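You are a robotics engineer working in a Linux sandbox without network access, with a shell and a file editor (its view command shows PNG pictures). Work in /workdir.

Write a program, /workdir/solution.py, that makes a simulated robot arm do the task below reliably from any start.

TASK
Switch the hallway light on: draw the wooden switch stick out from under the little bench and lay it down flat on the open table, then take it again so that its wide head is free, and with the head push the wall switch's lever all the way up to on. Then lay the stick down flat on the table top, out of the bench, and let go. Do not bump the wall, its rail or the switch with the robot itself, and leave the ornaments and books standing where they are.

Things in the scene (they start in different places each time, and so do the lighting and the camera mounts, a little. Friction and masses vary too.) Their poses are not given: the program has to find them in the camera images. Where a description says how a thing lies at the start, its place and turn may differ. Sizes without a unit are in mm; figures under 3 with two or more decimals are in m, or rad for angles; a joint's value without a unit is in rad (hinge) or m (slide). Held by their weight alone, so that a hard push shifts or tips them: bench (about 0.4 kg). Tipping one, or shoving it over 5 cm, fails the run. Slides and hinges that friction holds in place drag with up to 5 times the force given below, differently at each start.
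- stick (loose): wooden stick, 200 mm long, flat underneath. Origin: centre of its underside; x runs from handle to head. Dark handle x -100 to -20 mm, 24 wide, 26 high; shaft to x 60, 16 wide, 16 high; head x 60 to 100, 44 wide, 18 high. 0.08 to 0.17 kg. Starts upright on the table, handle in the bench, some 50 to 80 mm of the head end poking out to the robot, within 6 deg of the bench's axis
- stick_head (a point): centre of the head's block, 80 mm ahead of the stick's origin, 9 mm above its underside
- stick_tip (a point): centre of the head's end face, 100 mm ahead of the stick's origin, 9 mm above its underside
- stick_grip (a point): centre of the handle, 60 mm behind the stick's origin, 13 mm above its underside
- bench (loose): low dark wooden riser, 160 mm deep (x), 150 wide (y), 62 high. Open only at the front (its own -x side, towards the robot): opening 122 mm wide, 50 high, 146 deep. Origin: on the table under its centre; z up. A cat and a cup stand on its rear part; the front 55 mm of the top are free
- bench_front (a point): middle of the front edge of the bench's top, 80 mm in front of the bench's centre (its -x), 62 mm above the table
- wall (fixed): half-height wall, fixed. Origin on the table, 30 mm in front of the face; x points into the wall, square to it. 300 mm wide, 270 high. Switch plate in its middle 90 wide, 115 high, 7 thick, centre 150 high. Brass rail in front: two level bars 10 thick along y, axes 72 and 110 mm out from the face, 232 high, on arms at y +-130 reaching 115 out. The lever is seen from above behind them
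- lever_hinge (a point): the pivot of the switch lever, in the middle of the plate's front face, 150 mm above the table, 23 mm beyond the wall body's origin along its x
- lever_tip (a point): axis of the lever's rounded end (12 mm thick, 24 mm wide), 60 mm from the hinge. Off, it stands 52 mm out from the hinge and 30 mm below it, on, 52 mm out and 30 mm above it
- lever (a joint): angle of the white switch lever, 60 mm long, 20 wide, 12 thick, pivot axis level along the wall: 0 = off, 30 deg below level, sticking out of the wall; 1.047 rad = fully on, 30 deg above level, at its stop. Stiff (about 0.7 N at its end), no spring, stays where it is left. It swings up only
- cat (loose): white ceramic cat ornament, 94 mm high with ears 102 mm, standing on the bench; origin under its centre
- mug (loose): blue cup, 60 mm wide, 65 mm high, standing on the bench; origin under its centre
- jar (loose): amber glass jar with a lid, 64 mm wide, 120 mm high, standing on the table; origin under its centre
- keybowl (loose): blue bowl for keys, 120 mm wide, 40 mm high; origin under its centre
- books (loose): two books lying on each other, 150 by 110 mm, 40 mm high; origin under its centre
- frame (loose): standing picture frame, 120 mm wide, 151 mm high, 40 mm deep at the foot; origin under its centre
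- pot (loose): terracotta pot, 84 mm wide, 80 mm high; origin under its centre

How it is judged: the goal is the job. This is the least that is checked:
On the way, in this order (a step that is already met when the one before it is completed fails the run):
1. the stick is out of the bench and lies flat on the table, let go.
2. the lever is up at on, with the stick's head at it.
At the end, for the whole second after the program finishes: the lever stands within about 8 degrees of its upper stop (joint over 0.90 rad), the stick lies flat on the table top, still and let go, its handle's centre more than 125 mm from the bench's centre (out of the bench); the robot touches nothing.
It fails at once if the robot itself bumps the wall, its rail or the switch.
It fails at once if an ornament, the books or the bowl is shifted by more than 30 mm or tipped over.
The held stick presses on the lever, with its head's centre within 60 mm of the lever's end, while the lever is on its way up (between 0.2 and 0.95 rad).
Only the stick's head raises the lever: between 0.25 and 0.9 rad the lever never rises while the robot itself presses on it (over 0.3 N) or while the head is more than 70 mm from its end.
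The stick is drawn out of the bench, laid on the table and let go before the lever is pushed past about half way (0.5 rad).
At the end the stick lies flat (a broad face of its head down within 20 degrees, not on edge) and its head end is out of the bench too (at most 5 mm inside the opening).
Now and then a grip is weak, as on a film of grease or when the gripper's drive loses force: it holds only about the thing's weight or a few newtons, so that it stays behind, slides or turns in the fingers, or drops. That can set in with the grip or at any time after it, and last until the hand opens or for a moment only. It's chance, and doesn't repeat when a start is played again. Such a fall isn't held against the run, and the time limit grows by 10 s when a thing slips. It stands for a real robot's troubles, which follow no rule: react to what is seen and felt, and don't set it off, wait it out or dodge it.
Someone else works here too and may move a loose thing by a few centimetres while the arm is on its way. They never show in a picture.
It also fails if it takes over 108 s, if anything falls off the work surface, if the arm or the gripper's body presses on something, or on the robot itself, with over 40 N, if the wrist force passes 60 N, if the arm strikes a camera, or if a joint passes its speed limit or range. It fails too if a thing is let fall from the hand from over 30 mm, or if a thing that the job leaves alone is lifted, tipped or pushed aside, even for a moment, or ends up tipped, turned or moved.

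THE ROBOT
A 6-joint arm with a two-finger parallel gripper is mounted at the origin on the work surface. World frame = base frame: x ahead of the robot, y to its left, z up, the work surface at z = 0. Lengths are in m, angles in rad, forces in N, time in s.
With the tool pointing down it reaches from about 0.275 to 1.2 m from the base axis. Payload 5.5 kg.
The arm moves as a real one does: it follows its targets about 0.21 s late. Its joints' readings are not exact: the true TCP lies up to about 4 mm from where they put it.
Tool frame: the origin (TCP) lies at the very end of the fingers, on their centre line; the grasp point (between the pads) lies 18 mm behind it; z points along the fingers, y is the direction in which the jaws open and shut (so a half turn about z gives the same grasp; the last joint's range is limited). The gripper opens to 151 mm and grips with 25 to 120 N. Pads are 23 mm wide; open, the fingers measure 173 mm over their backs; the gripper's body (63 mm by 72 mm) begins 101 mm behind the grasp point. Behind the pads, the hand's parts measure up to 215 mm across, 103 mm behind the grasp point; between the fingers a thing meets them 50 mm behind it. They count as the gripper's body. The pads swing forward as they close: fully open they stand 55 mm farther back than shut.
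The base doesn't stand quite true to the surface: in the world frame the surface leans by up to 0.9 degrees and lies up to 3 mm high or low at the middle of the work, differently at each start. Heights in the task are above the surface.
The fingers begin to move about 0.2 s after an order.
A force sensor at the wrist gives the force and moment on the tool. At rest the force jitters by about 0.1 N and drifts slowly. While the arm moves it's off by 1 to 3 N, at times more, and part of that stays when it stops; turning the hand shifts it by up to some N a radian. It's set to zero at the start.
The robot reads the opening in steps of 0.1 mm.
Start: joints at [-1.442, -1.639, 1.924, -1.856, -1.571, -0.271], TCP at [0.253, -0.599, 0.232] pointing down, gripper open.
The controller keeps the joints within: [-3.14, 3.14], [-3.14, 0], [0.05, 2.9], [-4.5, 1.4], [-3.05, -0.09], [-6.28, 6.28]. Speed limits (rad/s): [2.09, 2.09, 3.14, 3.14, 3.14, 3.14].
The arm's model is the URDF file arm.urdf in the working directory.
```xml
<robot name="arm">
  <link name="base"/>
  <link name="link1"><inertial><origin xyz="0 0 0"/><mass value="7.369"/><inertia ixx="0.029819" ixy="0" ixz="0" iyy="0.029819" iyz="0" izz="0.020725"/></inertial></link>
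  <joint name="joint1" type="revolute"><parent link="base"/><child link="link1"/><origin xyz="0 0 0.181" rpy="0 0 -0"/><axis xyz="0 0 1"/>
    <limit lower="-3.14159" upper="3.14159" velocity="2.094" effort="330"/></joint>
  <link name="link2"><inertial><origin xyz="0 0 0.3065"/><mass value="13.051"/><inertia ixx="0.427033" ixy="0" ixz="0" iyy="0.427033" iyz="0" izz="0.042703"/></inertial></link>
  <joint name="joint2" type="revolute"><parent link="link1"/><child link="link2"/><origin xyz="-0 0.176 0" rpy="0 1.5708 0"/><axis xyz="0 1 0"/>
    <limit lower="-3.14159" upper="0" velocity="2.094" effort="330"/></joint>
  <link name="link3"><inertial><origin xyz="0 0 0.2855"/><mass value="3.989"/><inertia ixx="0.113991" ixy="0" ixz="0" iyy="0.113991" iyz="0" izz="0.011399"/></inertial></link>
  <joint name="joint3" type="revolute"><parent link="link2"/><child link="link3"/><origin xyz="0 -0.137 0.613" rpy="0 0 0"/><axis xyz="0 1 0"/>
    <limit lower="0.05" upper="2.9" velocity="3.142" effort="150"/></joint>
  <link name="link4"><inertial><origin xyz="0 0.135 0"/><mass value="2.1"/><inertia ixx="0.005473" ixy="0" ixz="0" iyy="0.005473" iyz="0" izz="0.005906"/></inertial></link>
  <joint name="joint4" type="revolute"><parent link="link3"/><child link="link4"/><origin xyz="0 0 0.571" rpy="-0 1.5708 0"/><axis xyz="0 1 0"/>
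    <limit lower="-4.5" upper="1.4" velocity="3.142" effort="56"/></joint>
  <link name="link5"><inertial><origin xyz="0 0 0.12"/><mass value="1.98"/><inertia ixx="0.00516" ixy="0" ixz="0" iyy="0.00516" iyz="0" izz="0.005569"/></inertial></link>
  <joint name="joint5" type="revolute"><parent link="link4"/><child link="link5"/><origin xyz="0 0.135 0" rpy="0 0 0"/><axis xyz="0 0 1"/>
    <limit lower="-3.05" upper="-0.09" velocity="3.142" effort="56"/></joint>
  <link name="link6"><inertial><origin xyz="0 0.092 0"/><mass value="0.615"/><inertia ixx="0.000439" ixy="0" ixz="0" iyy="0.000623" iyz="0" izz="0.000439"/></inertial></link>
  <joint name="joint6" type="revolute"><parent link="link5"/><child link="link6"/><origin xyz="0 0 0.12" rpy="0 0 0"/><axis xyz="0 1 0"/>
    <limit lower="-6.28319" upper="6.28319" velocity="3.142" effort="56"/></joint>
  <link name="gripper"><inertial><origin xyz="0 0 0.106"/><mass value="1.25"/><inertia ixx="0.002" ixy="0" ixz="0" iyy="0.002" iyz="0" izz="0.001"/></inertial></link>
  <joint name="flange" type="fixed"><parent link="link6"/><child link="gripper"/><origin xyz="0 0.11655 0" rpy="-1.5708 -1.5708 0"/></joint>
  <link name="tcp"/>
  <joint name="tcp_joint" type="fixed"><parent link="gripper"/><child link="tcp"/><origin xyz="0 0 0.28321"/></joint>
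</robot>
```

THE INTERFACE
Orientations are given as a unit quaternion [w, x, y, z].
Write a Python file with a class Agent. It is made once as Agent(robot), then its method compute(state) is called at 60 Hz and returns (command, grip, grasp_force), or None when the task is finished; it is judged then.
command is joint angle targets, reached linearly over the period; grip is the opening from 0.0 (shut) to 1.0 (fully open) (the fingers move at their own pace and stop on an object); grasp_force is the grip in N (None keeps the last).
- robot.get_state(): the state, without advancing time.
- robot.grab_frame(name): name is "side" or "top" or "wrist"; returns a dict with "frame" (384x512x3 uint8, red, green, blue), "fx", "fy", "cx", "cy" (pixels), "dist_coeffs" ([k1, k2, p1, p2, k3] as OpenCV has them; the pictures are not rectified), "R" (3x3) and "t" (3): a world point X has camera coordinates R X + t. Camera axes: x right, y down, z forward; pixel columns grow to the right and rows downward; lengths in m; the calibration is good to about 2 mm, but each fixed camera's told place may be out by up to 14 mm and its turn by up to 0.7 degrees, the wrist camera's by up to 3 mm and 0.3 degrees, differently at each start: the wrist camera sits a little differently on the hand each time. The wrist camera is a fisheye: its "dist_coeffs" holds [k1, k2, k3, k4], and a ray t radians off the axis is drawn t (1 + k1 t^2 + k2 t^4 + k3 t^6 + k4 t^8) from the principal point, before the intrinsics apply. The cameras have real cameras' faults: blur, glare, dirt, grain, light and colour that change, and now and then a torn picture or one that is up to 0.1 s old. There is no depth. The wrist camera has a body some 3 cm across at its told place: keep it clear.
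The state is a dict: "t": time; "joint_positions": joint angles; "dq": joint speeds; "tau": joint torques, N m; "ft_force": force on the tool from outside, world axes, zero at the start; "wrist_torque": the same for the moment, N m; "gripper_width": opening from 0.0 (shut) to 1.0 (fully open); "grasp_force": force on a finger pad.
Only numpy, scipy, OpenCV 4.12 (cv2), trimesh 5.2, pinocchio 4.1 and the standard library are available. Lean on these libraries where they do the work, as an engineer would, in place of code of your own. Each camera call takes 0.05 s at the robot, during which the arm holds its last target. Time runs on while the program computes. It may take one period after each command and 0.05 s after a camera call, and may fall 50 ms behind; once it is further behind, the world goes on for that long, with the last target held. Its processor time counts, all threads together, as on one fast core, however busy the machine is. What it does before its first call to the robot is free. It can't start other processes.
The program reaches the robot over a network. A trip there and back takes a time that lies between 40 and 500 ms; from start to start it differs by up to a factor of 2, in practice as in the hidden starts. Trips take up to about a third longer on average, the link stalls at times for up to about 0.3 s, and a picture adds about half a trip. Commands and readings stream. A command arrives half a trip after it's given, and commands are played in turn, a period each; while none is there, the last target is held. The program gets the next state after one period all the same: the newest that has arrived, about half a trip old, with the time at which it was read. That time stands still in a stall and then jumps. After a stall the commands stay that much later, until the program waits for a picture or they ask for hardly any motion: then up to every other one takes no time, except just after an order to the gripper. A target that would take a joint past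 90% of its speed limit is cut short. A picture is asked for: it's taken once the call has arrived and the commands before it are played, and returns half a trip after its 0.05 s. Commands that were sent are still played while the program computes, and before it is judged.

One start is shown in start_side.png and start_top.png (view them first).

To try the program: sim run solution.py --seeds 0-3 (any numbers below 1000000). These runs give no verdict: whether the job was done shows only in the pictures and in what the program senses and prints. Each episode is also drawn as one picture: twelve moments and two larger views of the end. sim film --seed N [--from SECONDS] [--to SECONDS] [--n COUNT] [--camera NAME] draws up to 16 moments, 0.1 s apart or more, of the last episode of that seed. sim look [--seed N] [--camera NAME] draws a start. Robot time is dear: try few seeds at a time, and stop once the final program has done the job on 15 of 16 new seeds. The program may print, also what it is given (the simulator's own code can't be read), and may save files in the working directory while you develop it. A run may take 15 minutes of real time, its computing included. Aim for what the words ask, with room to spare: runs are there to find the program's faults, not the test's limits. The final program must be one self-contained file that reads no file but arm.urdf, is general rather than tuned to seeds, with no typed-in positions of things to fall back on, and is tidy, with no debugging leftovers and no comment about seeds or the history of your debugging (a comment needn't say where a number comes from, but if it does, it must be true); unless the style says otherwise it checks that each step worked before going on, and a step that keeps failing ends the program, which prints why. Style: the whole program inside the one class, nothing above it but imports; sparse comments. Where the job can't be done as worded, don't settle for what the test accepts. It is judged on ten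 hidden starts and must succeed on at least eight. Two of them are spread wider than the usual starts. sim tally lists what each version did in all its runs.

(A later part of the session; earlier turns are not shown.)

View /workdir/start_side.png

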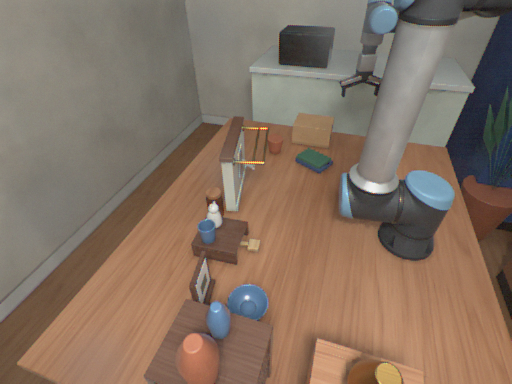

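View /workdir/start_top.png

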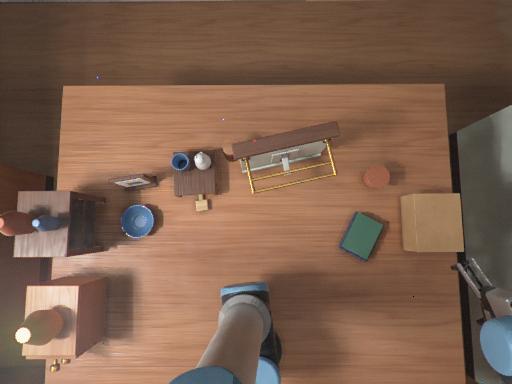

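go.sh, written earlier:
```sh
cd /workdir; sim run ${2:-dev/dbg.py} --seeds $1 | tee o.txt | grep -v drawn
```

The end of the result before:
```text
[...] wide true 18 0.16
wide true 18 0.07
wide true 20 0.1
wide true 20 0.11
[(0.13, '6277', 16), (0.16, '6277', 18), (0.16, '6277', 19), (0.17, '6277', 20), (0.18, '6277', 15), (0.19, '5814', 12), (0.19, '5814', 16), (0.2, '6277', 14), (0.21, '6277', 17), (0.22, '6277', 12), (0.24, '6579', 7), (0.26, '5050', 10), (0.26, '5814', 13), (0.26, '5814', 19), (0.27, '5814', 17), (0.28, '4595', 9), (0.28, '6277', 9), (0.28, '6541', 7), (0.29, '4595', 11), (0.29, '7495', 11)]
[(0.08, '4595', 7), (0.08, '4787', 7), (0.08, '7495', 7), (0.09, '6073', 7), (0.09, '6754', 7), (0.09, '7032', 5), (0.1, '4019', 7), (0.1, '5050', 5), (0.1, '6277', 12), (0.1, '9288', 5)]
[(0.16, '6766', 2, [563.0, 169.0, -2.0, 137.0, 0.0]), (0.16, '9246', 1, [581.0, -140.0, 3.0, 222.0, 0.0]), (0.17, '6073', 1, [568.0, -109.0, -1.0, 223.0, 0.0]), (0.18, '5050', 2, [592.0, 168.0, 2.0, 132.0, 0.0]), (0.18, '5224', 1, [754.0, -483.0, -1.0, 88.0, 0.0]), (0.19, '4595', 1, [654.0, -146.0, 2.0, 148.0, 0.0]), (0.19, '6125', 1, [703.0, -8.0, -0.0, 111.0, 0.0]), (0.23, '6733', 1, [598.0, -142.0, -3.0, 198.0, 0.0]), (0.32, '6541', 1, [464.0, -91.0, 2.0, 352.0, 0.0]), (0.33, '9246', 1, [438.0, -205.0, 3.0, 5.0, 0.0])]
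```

```bash
cd /workdir; bash dev/go.sh 14-15 dev/f_drop_push.py; cat solution.py; awk 'length>110' solution.py | wc -l
```

```text
seed 14: ran (99.73 s, 0.75 s of it while the program computed)
  peaks (forces smoothed over 0.04 s; joint_speed as a share of its limit): {'wrist_N': 18.91, 'joint_speed': 0.69}
  printed:
    /workdir/data/r_62771880.pkl
    [ 42.7 s] the lever's stop was not felt
    [ 42.7 s] the stick slipped from the fingers
    [ 47.6 s] the lever is seen at 0.77 rad
    [ 49.0 s] locate True moved 21 turn -11 bench 0
    [ 53.9 s] the stick has moved
    [ 63.7 s] the stick has moved
    [ 68.4 s] locate False moved 0 turn 0 bench 0
    [ 83.0 s] contact [-2.2 -0.8 -9. ] stick [556.4 170.2 133.3   9.7  22.7] above 132.1
    [ 83.6 s] the lever's stop is felt
    [ 89.0 s] contact [-1.7  0.3  6. ] stick [430.  -10.    1.1   9.7   0. ] above 0.1
    [ 95.8 s] the lever is seen at 1.00 rad
    [ 98.0 s] the light is on and the stick lies on the table
    min clearance 22
seed 15: ran (102.3 s, 0.65 s of it while the program computed)
  peaks (forces smoothed over 0.04 s; joint_speed as a share of its limit): {'wrist_N': 12.59, 'joint_speed': 0.63}
  printed:
    /workdir/data/r_62169118.pkl
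    [ 40.1 s] the lever's stop was not felt
    [ 40.1 s] the stick slipped from the fingers
    [ 44.8 s] the lever is seen at 0.72 rad
    [ 46.2 s] locate True moved 39 turn 17 bench 0
    [ 51.1 s] the stick has moved
    [ 60.7 s] the stick has moved
    [ 70.6 s] the stick has moved
    [ 80.3 s] the stick has moved
    [ 90.0 s] the stick has moved
    [100.0 s] the stick has moved
    [100.8 s] giving up: the job is still not done after repeated tries
    min clearance 15
2 run
from collections import namedtuple

import cv2
import numpy as np
import pinocchio as pin
from scipy.spatial import cKDTree


class Agent:
    """Draws the stick out, takes it again by the handle and pushes the switch on with its head.

    A pose is [x, y, z, yaw, pitch] of a frame with z up; positive pitch raises its x axis.
    The hand's frame sits at the TCP with x towards the wrist camera.
    """

    RATE = 60
    STROKE = 0.151
    OPEN = 0.076
    FIRM, LIGHT = 120.0, 35.0
    HOVER = 0.10
    HIGH = 0.33
    LAST_START = 75.0
    HINGE = np.array([0.023, 0.0, 0.150])
    LEVER_OFF, LEVER_TRAVEL = -np.pi / 6, np.pi / 3

    # Solids as (x0, x1, half width, z0, z1) in their owner's frame.
    WALL_SOLIDS = [(0.02, 0.08, 0.165, 0, 0.28), (-0.085, 0.03, 0.14, 0.22, 0.24),
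                   (-0.045, 0.03, 0.045, 0.09, 0.21)]
    WALL_PARTS = [WALL_SOLIDS[0], (-0.085, -0.075, 0.135, 0.227, 0.237),
                  (-0.047, -0.037, 0.135, 0.227, 0.237), (-0.043, 0.03, 0.012, 0.114, 0.186)]
    RAIL_ARM = [(-0.085, 0.03, 0.005, 0.227, 0.237)]
    BENCH_SOLIDS = [(-0.08, 0.08, 0.075, 0, 0.062), (-0.025, 0.08, 0.075, 0.062, 0.165)]

    # Outlines as level rectangles (x0, x1, y0, y1, z, shade, sides). Shade is +1 for a part
    # lighter than what lies around it, -1 for a darker one; the sides are at x0, x1, y0, y1.
    RAIL = [(-0.085, -0.075, -0.12, 0.12, 0.232, 0, "1100"),
            (-0.047, -0.037, -0.12, 0.12, 0.232, 0, "1100"),
            (-0.085, 0.015, -0.135, -0.125, 0.232, 0, "0011"),
            (-0.085, 0.015, 0.125, 0.135, 0.232, 0, "0011")]
    WALL = RAIL + [(0.025, 0.072, -0.16, 0.16, 0.275, 0, "1111")]
    BENCH = [(-0.08, 0.08, -0.075, 0.075, 0.062, 0, "1111")]
    HEAD = [(0.06, 0.1, -0.022, 0.022, 0.017, 1, "1111")]
    HEAD_END = HEAD + [(0.035, 0.06, -0.008, 0.008, 0.017, 1, "0011")]
    STICK = HEAD + [(-0.02, 0.06, -0.008, 0.008, 0.017, 1, "0011"),
                    (-0.1, -0.02, -0.012, 0.012, 0.024, -1, "1111")]
    LEVER = [(0.024, 0.054, -0.011, 0.011, 0, 1, "0011"),
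             (0.054, 0.066, -0.013, 0.013, 0, 1, "0111")]

    # Place along the stick, the hand's turn against it, the width there, the TCP's height.
    Grasp = namedtuple("Grasp", "x turn width height")

    class Failure(Exception):
        pass

    def __init__(self, robot):
        cv2.setNumThreads(1)
        self.robot = robot
        self.model = pin.buildModelFromUrdf("arm.urdf")
        self.data = self.model.createData()
        self.tcp = self.model.getFrameId("tcp")
        self.state = self.joints = self.hand = None
        self.opening, self.squeeze = self.OPEN, self.LIGHT
        self.wall = self.bench = self.stick = self.spot = self.clutter = self.grasp = None
        self.plane = np.zeros(3)
        self.rest_force = np.zeros(3)
        self.last_held = (-np.inf, None)
        self.steps = self.job()

    def compute(self, state):
        self.state = state
        if self.joints is None:
            self.joints = np.array(state["joint_positions"], float)
            tool = self.forward(self.joints)
            yaw = np.arctan2(tool.rotation[1, 0], tool.rotation[0, 0])
            self.hand = np.r_[tool.translation, yaw, 0.0]
        if state["grasp_force"] > 0.1 and self.stick is not None:
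            self.last_held = (state["t"], self.stick - self.lead())
        try:
            next(self.steps)
        except StopIteration:
            return None
        except self.Failure as reason:
            self.say(f"giving up: {reason}")
            return None
        return self.joints, self.opening / self.STROKE, self.squeeze

    def say(self, text):
        print(f"[{self.state['t']:5.1f} s] {text}")

    # The job

    def job(self):
        self.survey()
        yield from self.move(np.r_[self.hand[:2], self.HIGH, self.hand[3:]], settle=False)
        yield from self.measure_wall()
        yield from self.measure_table()
        pushes = 0
        for _ in range(8):
            if not (yield from self.take_stick()):
                continue
            if self.in_bench():
                yield from self.draw_out()
                continue
            if not (yield from self.bring_to_switch()):
                yield from self.put_away()
                continue
            felt_stop = yield from self.push_lever()
            pushes += 1
            yield from self.put_away()
            short = self.LEVER_TRAVEL - (yield from self.measure_lever())
            # Sight alone is less sure than sight and feel, so it does only as a last resort.
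            last_resort = pushes > 1 or self.state["t"] > self.LAST_START
            if (felt_stop and short < 0.15) or (last_resort and short < 0.08):
                yield from self.find_stick()
                if not self.in_bench():
                    self.say("the light is on and the stick lies on the table")
                    return
        raise self.Failure("the job is still not done after repeated tries")

    def survey(self):
        """Finds wall, bench, stick and a free spot roughly, in the top camera."""
        turns = np.radians(np.arange(-36, 37, 3))
        ahead = np.array([0.65, 0, 0, 0, 0])
        for _ in range(3):
            view = self.picture("top", count=2)
            score, self.wall = self.match([view], self.WALL, self.turned(ahead, turns), 0.36, 0.004)[0]
            if score < 0.1:
                continue
            self.hide(view, self.wall, self.WALL_SOLIDS)
            benches = self.match([view], self.BENCH, self.turned(ahead, turns), 0.36, 0.004)
            found = []
            for bench_score, bench in self.distinct(benches, 5):
                guess = self.compose(bench, -0.045, 0, 0, np.pi)
                poses = self.turned(guess, np.radians([-6, -3, 0, 3, 6]))
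                head_score, stick = self.match([view], self.HEAD_END, poses, 0.04, 0.002)[0]
                found.append((bench_score + head_score, bench, stick))
            score, self.bench, self.stick = max(found, key=lambda f: f[0])
            if score > 0.35:
                self.clutter = self.find_clutter(view)
                self.spot = self.free_spot()
                return
        raise self.Failure("wall, bench and stick were not all found in the top camera")

    def find_clutter(self, view):
        """Points of the table covered by things that are not the colour of wood."""
        grid = self.grid(np.arange(0.2, 0.8, 0.005), np.arange(-0.6, 0.6, 0.005)) + [0, 0, 0.03]
        red, green, blue = cv2.split(cv2.medianBlur(self.sample(view, grid), 5))
        beyond_robot = np.hypot(grid[..., 0], grid[..., 1]) > 0.33
        return cKDTree(grid[(np.maximum(green, blue) > red + 0.03) & beyond_robot][:, :2])

    def free_spot(self):
        """A place within easy reach, between bench and wall, with room to turn the stick."""
        places = self.grid(np.arange(0.37, 0.5, 0.01), np.arange(-0.3, 0.3, 0.01)).reshape(-1, 3)
        room = [self.distance(places + [0, 0, z], *thing) for thing in self.obstacles() for z in (0.03, 0.23)]
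        room = np.min(room + [self.clutter.query(places[:, :2])[0]], axis=0)
        middle = (self.wall[1] + self.bench[1]) / 2
        merit = np.minimum(room, 0.17) - 0.1 * np.abs(places[:, 1] - middle) + 0.05 * places[:, 0]
        return np.r_[places[merit.argmax()], 0, 0]

    def wall_views(self):
        """Two pictures from above, through the gap between the wall and its rail."""
        views = []
        side = np.sign(self.local(self.wall, self.hand[:3])[1]) or 1.0
        for y in (0.1 * side, -0.1 * side):
            yield from self.travel(self.compose(self.wall, -0.105, y - 0.01, 0.295))
            views.append(self.picture())
        return views

    def measure_wall(self):
        for _ in range(3):
            views = yield from self.wall_views()
            poses = self.turned(self.wall, np.radians(np.arange(-4.5, 5, 1.5)))
            pose = self.match(views, self.RAIL, poses, 0.045, 0.002)[0][1]
            for step in (0.003, 0.001):
                poses = [pose + [0, 0, k * step, 0, 0] for k in range(-3, 4)]
                pose = self.match(views, self.RAIL, poses, 0.006, 0.001)[0][1]
                poses = self.turned(pose, np.arange(-2, 3) * step * 3)
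                score, pose = self.match(views, self.RAIL, poses, 0.004, 0.001)[0]
            if score > 0.05:
                self.wall = pose
                return
        raise self.Failure("the wall's rail was not found in the wrist camera")

    def measure_lever(self):
        """The lever's angle above off, by stereo."""
        for _ in range(2):
            views = yield from self.wall_views()
            hinge = self.compose(self.wall, *self.HINGE, np.pi)
            poses = [hinge + [0, 0, 0, 0, self.LEVER_OFF + a] for a in np.arange(-0.1, 1.2, 0.025)]
            score, pose = self.match(views, self.LEVER, poses, 0.004, 0.001, piece=0.01)[0]
            if score > 0.1:
                self.say(f"the lever is seen at {pose[4] - self.LEVER_OFF:.2f} rad")
                return pose[4] - self.LEVER_OFF
        raise self.Failure("the lever was not found in the wrist camera")

    def measure_table(self):
        """Fits the table's plane to its grain, in stereo, at the free spot and at the bench."""
        points = []
        for site in (self.spot, self.compose(self.stick, 0.11, 0, 0, np.pi)):
            for attempt in range(3):
                views = []
                for x in (-0.075, 0.01):
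                    pose = self.compose(site, x, 0, self.HOVER + 0.04 * attempt)
                    yield from self.travel(self.kept_clear(pose))
                    views.append(self.picture())
                    self.hide_furniture(views[-1])
                score, found = self.sweep_table(views, self.compose(site, 0.03, 0, 0))
                if score > 0.2:
                    break
            else:
                raise self.Failure("the table's height could not be measured")
            points.extend(found)
        points = np.array(points)
        self.plane = np.linalg.lstsq(np.c_[points[:, :2], np.ones(len(points))], points[:, 2])[0]

    def find_stick(self):
        """Hovers over the place to take the stick by, until that agrees with the picture."""
        turns = np.radians(np.arange(-20, 21, 4))
        for _ in range(4):
            hover = self.hover()
            # The second viewpoint takes in more and gets away from glare.
            for out, up in ((0.01, 0), (0.05, 0.08)):
                step = self.compose(self.stick, out, 0, up) - self.stick
                yield from self.travel(self.kept_clear(hover + step))
                if self.locate_stick(0.07, turns):
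                    break
            else:
                yield from self.search_stick()
                continue
            error = self.hover() - hover
            if np.hypot(*error[:2]) < 0.035 and np.cos(error[3]) > 0.95:
                return
        raise self.Failure("the stick keeps turning up where it is not expected")

    def search_stick(self):
        """Looks for a lost stick from high up, around the place where it was last."""
        for dx, dy in ((0, 0), (0.1, 0), (-0.08, 0), (0, 0.15), (0, -0.15)):
            x, y = self.stick[0] + dx, self.stick[1] + dy
            yield from self.travel(np.array([max(x - 0.07, 0.31), y, self.HIGH - 0.03, 0, 0]))
            if self.locate_stick(0.22, np.radians(np.arange(0, 360, 6)), 0.003):
                return
        raise self.Failure("the stick was not found lying flat on the table")

    def take_stick(self):
        yield from self.find_stick()
        self.grasp = self.choose_grasp()
        if self.grasp is None:
            raise self.Failure("the stick lies where the hand has no room to take it")
        yield from self.travel(self.holding(self.stick) + [0, 0, 0.08, 0, 0], settle=False)
        self.stick[3] = self.hand[3] - self.grasp.turn
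        yield from self.move(self.holding(self.stick) + [0, 0, 0.02, 0, 0], 0.15)
        view = self.picture()
        self.hide_furniture(view)
        _, seen = self.match([view], self.STICK, [self.stick], 0.04, 0.002)[0]
        if np.hypot(*(seen - self.stick)[:2]) > 0.008:
            self.say("the stick has moved")
            yield from self.rise()
            return False
        yield from self.move(self.holding(self.stick), 0.06, settle=False)
        yield from self.set_grip(self.grasp.width - 0.018)
        if not self.has_stick() or abs(self.width() - self.grasp.width) > 0.006:
            self.say("the fingers missed the stick")
            yield from self.let_go()
            return False
        return True

    def draw_out(self):
        """Pulls the handle straight out, swinging the head aside only if it needs the room."""
        tail = self.compose(self.stick, -0.1, 0, 0)
        tail = self.compose(tail, self.local(self.bench, tail[:3])[0] + 0.08 + 0.045, 0, 0)

        def cost(pose):
            head = self.compose(pose, self.grasp.x, 0, 0)[:2]
            tight = max(0.09 - self.clutter.query(head)[0], 0) + max(0.3 - np.hypot(*head), 0)
            return tight + 0.01 * abs(pose[3] - tail[3])

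        swings = self.turned(tail, np.linspace(-0.4, 0.4, 9))
        goal = min((self.compose(pose, 0.1, 0, 0) for pose in swings), key=cost)
        yield from self.carry(self.stick + [0, 0, 0.008, 0, 0], 0.05)
        if (yield from self.carry(self.on_table(goal, 0.008), 0.15, limit=10)):
< truncated lines 315-458 >
...0))
        count = int(self.RATE * max(np.pi / 2 * peak, 1.2 * np.sqrt(distance), 0.25))
        for share in (1 - np.cos(np.linspace(0, np.pi, count + 1)[1:])) / 2:
            yield start + share * (goal - start)

    def settle(self, patience=2.0):
        for _ in range(int(patience * self.RATE)):
            yield
            if np.abs(self.state["joint_positions"] - self.joints).max() < 0.001:
                return

    def move(self, goal, speed=0.5, settle=True):
        for hand in self.path(self.hand, goal, speed):
            self.aim(hand)
            yield
        if settle:
            yield from self.settle()

    def travel(self, goal, settle=True):
        """Moves the empty hand straight there if that is clear, or else over the top."""
        goal = self.unwrapped(goal)
        ends = min(self.clearance(self.hand), self.clearance(goal))
        between = min(map(self.clearance, np.linspace(self.hand, goal, 20)))
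        if between < min(0.03, ends - 0.003):
            for pose in (self.hand, goal):
                yield from self.move(np.r_[pose[:2], self.HIGH, pose[3:]], settle=False)
        yield from self.move(goal, settle=settle)

    def carry(self, goal, speed=0.3, limit=np.inf, settle=True, rezero=True):
        """Moves the held stick; False if it is lost or the force changes by more than the limit."""
        if rezero:
            self.rest_force = np.array(self.state["ft_force"])
        for stick in self.path(self.stick, goal, speed):
            if not self.has_stick():
                return False
            if np.linalg.norm(self.state["ft_force"] - self.rest_force) > limit:
                yield from self.back_off()
                return False
            self.stick = stick
            self.aim(self.holding(stick))
            yield
        if settle:
            yield from self.settle()
        return self.has_stick()

    def lead(self):
        """How far the target is ahead of the hand's last reading."""
        return np.r_[self.hand[:3] - self.forward(self.state["joint_positions"]).translation, 0, 0]

    def back_off(self):
        """Takes the target back to where the hand was when it felt the contact."""
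        lead = self.lead()
        for _ in range(4):
            self.stick = self.stick - lead / 4
            self.aim(self.holding(self.stick))
            yield
        yield from self.settle(0.6)

    def set_grip(self, opening):
        """Orders the fingers and waits until they have moved and come to rest."""
        self.opening, self.squeeze = opening, self.LIGHT
        widths = []
        for _ in range(4 * self.RATE):
            yield
            widths.append((self.state["t"], self.width()))
            now, width = widths[-1]
            earlier = [w for t, w in widths if t < now - 0.15]
            if earlier and abs(width - widths[0][1]) > 0.01 and abs(width - earlier[-1]) < 0.0005:
                return
        raise self.Failure("the fingers do not follow their order")

    # Geometry

    @staticmethod
    def rotation(pose):
        return pin.rpy.rpyToMatrix(0.0, -float(pose[4]), float(pose[3]))

    def compose(self, pose, x, y, z, turn=0.0):
        return np.r_[pose[:3] + self.rotation(pose) @ [x, y, z], pose[3] + turn, pose[4]]

    def local(self, pose, points):
        return (points - pose[:3]) @ self.rotation(pose)

    def on_table(self, pose, height=0.0):
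        return np.r_[pose[:2], self.plane @ np.r_[pose[:2], 1] + height, pose[3], 0]

    def unwrapped(self, hand):
        """The same pose with the yaw nearest to the present one that the last joint allows."""
        yaws = (hand[3] + np.pi) % (2 * np.pi) + np.array([-3, -1, 1]) * np.pi
        yaws = yaws[np.abs(yaws) < 4.2]
        return np.r_[hand[:3], yaws[np.abs(yaws - self.hand[3]).argmin()], hand[4]]

    @staticmethod
    def turned(pose, turns):
        return [pose + [0, 0, 0, turn, 0] for turn in turns]

    @staticmethod
    def grid(xs, ys):
        return np.stack(np.broadcast_arrays(xs[:, None], ys[None], 0.0), axis=-1)

    # Vision

    def picture(self, name="wrist", count=1):
        shots = [self.robot.grab_frame(name) for _ in range(count)]
        while len(shots) < count + 3 and min(map(self.washed_out, shots)) > 0.35:
            shots.append(self.robot.grab_frame(name))
        shots = sorted(shots, key=self.washed_out)[:count]
        view = dict(shots[0])
        mean = np.mean([shot["frame"] for shot in shots], axis=0, dtype=np.float32)
        view["log"] = np.log(cv2.GaussianBlur(mean, (0, 0), 0.7) + 20)
        view["seen"] = np.zeros(mean.shape[:2], np.float32)
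        view["seen"][3:-3, 3:-3] = 1
        if name == "wrist":
            half = 1630 * self.width() / 2
            for side in (-1, 1):
                finger = [(half - 14, 182), (half + 25, 182), (half + 100, 215), (half + 100, 384),
                          (0, 384), (0, 305), (max(half - 70, 0), 290), (half - 14, 240)]
                corners = np.array(finger) * [side, 1] + [270, 0]
                cv2.fillPoly(view["seen"], [corners.astype(np.int32)], 0)
        return view

    @staticmethod
    def washed_out(shot):
        green = shot["frame"][::2, ::2, 1]
        return np.mean(green[:95, 65:200] > np.percentile(green, 99.5) - 10)

    @staticmethod
    def project(view, points):
        x, y, z = np.moveaxis((points @ view["R"].T + view["t"]).astype(np.float32), -1, 0)
        k = [float(c) for c in view["dist_coeffs"]]
        if len(k) == 4:
            r = np.sqrt(x * x + y * y) + 1e-9
            angle = np.arctan2(r, z)
            a = angle * angle
            scale = angle * (1 + a * (k[0] + a * (k[1] + a * (k[2] + a * k[3])))) / r
        else:
            a = (x * x + y * y) / (z * z)
            scale = (1 + a * (k[0] + a * (k[1] + a * k[4]))) / z
        pixels = [x * scale * view["fx"] + view["cx"], y * scale * view["fy"] + view["cy"]]
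        return np.stack(pixels, axis=-1).astype(np.float32)

    def sample(self, view, points, layer="log"):
        return cv2.remap(view[layer], self.project(view, points), None, cv2.INTER_LINEAR,
                         borderMode=cv2.BORDER_REPLICATE)

    def hide(self, view, pose, solids):
        """Marks the pixels that these solids cover as not seen."""
        for x0, x1, y, z0, z1 in solids:
            box = np.stack(np.meshgrid(np.linspace(x0, x1, 3), np.linspace(-y, y, 5), [z0, z1]), -1)
            pixels = self.project(view, pose[:3] + box.reshape(-1, 3) @ self.rotation(pose).T)
            hull = cv2.convexHull(pixels.astype(np.int32))
            cv2.fillConvexPoly(view["seen"], hull, 0)
            cv2.polylines(view["seen"], [hull], True, 0, 5)

    def hide_furniture(self, view):
        self.hide(view, self.bench, self.BENCH_SOLIDS)
        self.hide(view, self.wall, self.WALL_PARTS)
        for y in (-0.13, 0.13):
            self.hide(view, self.compose(self.wall, 0, y, 0), self.RAIL_ARM)

    @staticmethod
    def edge_pieces(outline, piece, cell):
        """Cuts an outline into (height, axis across the edge, sign of the step, cell x, cell y)."""
        pieces = []
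        for x0, x1, y0, y1, z, shade, sides in outline:
            edges = [((x0, y0), (x0, y1)), ((x1, y0), (x1, y1)), ((x0, y0), (x1, y0)), ((x0, y1), (x1, y1))]
            for side, (a, b) in enumerate(np.array(edges)):
                count = max(1, round(np.abs(b - a).sum() / piece)) * int(sides[side])
                for k in range(count):
                    i, j = np.round((a + (b - a) * (k + 0.5) / count) / cell).astype(int)
                    pieces.append((z, side // 2, shade * (-1) ** side, i, j))
        return pieces

    def edge_evidence(self, view, points, kinds, length):
        """Maps of how much each point looks like an edge of each (axis, sign); 0 where hidden."""
        pixels = self.project(view, points)
        image = cv2.remap(view["log"], pixels, None, cv2.INTER_LINEAR, borderMode=cv2.BORDER_REPLICATE)
        seen = cv2.remap(view["seen"], pixels, None, cv2.INTER_NEAREST)
        image = cv2.GaussianBlur(image, (3, 3), 0.6)
        maps = {}
        for axis in {axis for axis, _ in kinds}:
            along = (1, length) if axis else (length, 1)
            step = cv2.blur(cv2.Sobel(image, -1, axis, 1 - axis, scale=1 / 8), along)
            size = np.sqrt(cv2.transform(step * step, np.ones((1, 3))))
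            strength = size / (size + 2 * cv2.blur(size, (31, 31)) + 0.005)
            rise = step[..., 1] + step[..., 2]
            weight = cv2.blur(seen, along) ** 2
            for sign in (sign for a, sign in kinds if a == axis):
                maps[axis, sign] = (strength * (rise * sign >= 0) - 0.3) * weight
        return maps

    def match(self, views, outline, poses, reach, cell, piece=None):
        """Slides an outline up to reach in the plane of each pose; (score, pose), best first."""
        piece = piece or min(0.04, max(0.015, 10 * cell))
        pieces = self.edge_pieces(outline, piece, cell)
        length, n = int(piece / cell) | 1, int(round(reach / cell))
        cells = np.array([p[3:] for p in pieces])
        low, high = cells.min(axis=0) - length // 2 - 2, cells.max(axis=0) + length // 2 + 2
        grid = self.grid(*(np.arange(a - n, b + n + 1) * cell for a, b in zip(low, high)))
        results = []
        for pose in poses:
            rotation = self.rotation(pose)
            plane = grid @ rotation.T + pose[:3]
            total = np.zeros((2 * n + 1, 2 * n + 1), np.float32)
            for view in views:
                for z in {p[0] for p in pieces}:
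                    level = [p for p in pieces if p[0] == z]
                    maps = self.edge_evidence(view, plane + z * rotation[:, 2], {p[1:3] for p in level}, length)
                    for _, axis, sign, i, j in level:
                        total += maps[axis, sign][i - low[0]:, j - low[1]:][:2 * n + 1, :2 * n + 1]
            for _ in range(2):
                i, j = np.unravel_index(total.argmax(), total.shape)
                score = total[i, j] / len(pieces) / len(views)
                results.append((score, self.compose(pose, (i - n) * cell, (j - n) * cell, 0)))
                total[max(i - 10, 0):i + 11, max(j - 10, 0):j + 11] = -np.inf
        return sorted(results, key=lambda result: -result[0])

    @staticmethod
    def distinct(results, count):
        kept = []
        for score, pose in results:
            if all(np.hypot(*(pose - other)[:2]) > 0.025 for _, other in kept):
                kept.append((score, pose))
        return kept[:count]

    def sweep_table(self, views, centre):
        """Sweeps a plane through a stereo pair; how clear the best fit is, and points on it."""
        grid = self.grid(np.arange(-80, 80) * 0.0015, np.arange(-160, 160) * 0.0015) + [*centre[:2], 0]
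        seen = np.minimum(*(self.sample(view, grid, "seen") for view in views))
        seen = cv2.erode(seen, np.ones((15, 15)))
        for view in views:
            view["grey"] = view["log"].sum(axis=-1)

        def patches(image):
            return cv2.resize(image, (20, 10), interpolation=cv2.INTER_AREA).ravel()

        def grain(view, z):
            image = self.sample(view, grid + [0, 0, z], "grey")
            image = cv2.GaussianBlur(image, (0, 0), 0.8) - cv2.GaussianBlur(image, (0, 0), 3)
            return image / np.sqrt(cv2.blur(image * image, (15, 15)) + 1e-5)

        heights = np.linspace(-0.02, 0.02, 21)
        volume = np.array([patches(grain(views[0], z) * grain(views[1], z) * seen) for z in heights])
        volume = cv2.resize(volume, (200, 21 * 9), interpolation=cv2.INTER_CUBIC)[4:-4]
        xy = np.stack([patches(grid[..., k]) - centre[k] for k in (0, 1)] + [np.ones(200)])
        slopes = np.linspace(-0.018, 0.018, 13)
        planes = np.stack(np.meshgrid(slopes, slopes, np.linspace(-0.012, 0.012, 61)), -1).reshape(-1, 3)
        rows = np.round((planes @ xy - heights[0]) / np.ptp(heights) * (len(volume) - 1)).astype(int)
        scores = volume[rows.clip(0, len(volume) - 1), np.arange(200)].sum(axis=1) / patches(seen).sum()
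        plane = planes[scores.argmax()]
        around = xy[:2] @ patches(seen) / patches(seen).sum() + 0.04 * np.r_[np.eye(2), -np.eye(2)]
        return np.ptp(scores), np.c_[around + centre[:2], around @ plane[:2] + plane[2]]

    def locate_stick(self, reach, turns, cell=0.002):
        """Updates the stick's pose, and that of a bench it lies in, from a new wrist picture."""
        view = self.picture()
        if self.in_bench():
            poses = self.turned(self.on_table(self.bench), np.radians(np.arange(-12, 13, 2)))
            score, pose = self.match([view], self.BENCH, poses, 0.06, 0.003)[0]
            if score > 0.04:
                self.bench = pose
        self.hide_furniture(view)
        rough = self.match([view], self.STICK, self.turned(self.on_table(self.stick), turns), reach, cell)
        found = [self.refine_stick(view, pose) for _, pose in self.distinct(rough, 3)]
        quality, pose = max(found, key=lambda f: f[0])
        if quality > 0.14:
            self.stick = pose
        return quality > 0.14

    def refine_stick(self, view, pose):
        """(how well the visible part of a flat-lying stick fits there, its exact pose)."""
        head = self.on_table(self.compose(pose, 0.08, 0, 0))
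        poses = [self.compose(p, -0.08, 0, 0) for p in self.turned(head, np.radians(np.arange(-4, 5)))]
        cell = 0.001 if (view["R"].T @ -view["t"])[2] < 0.38 else 0.002
        score, pose = self.match([view], self.STICK, poses, 0.008, cell)[0]
        quality = score / max(self.share_seen(view, self.STICK, pose), 0.4)
        share = self.share_seen(view, self.HEAD, pose)
        if share > 0.5:
            head_quality = self.match([view], self.HEAD, [pose], 0.002, cell)[0][0] / share
            quality = min(head_quality, (quality + head_quality) / 2, 2 * quality)
        return quality, pose

    def share_seen(self, view, outline, pose):
        points = np.array([(i * 0.001, j * 0.001, z) for z, _, _, i, j in self.edge_pieces(outline, 0.005, 0.001)])
        return self.sample(view, (pose[:3] + points @ self.rotation(pose).T)[None], "seen").mean()

    def sits_true(self):
        """False if the camera shows more slide or sag in the fingers than the push can absorb."""
        if self.grasp.turn:
            return self.has_stick()
        view = self.picture()
        pivot = self.compose(self.stick, self.grasp.x, 0, 0.015)
        poses = [self.compose(pivot - [0, 0, 0, 0, sag], -self.grasp.x, 0, -0.015)
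                 for sag in np.radians(np.arange(-6, 47, 2))]
        score, pose = self.match([view], self.STICK, poses, 0.025, 0.001)[0]
        slide = self.local(pose, pivot[:3])[0] - self.grasp.x
        if score > 0.06 and (abs(slide) > 0.009 or self.stick[4] - pose[4] > np.radians(19)):
            self.say("the stick has shifted in the fingers")
            return False
        return True
3
```

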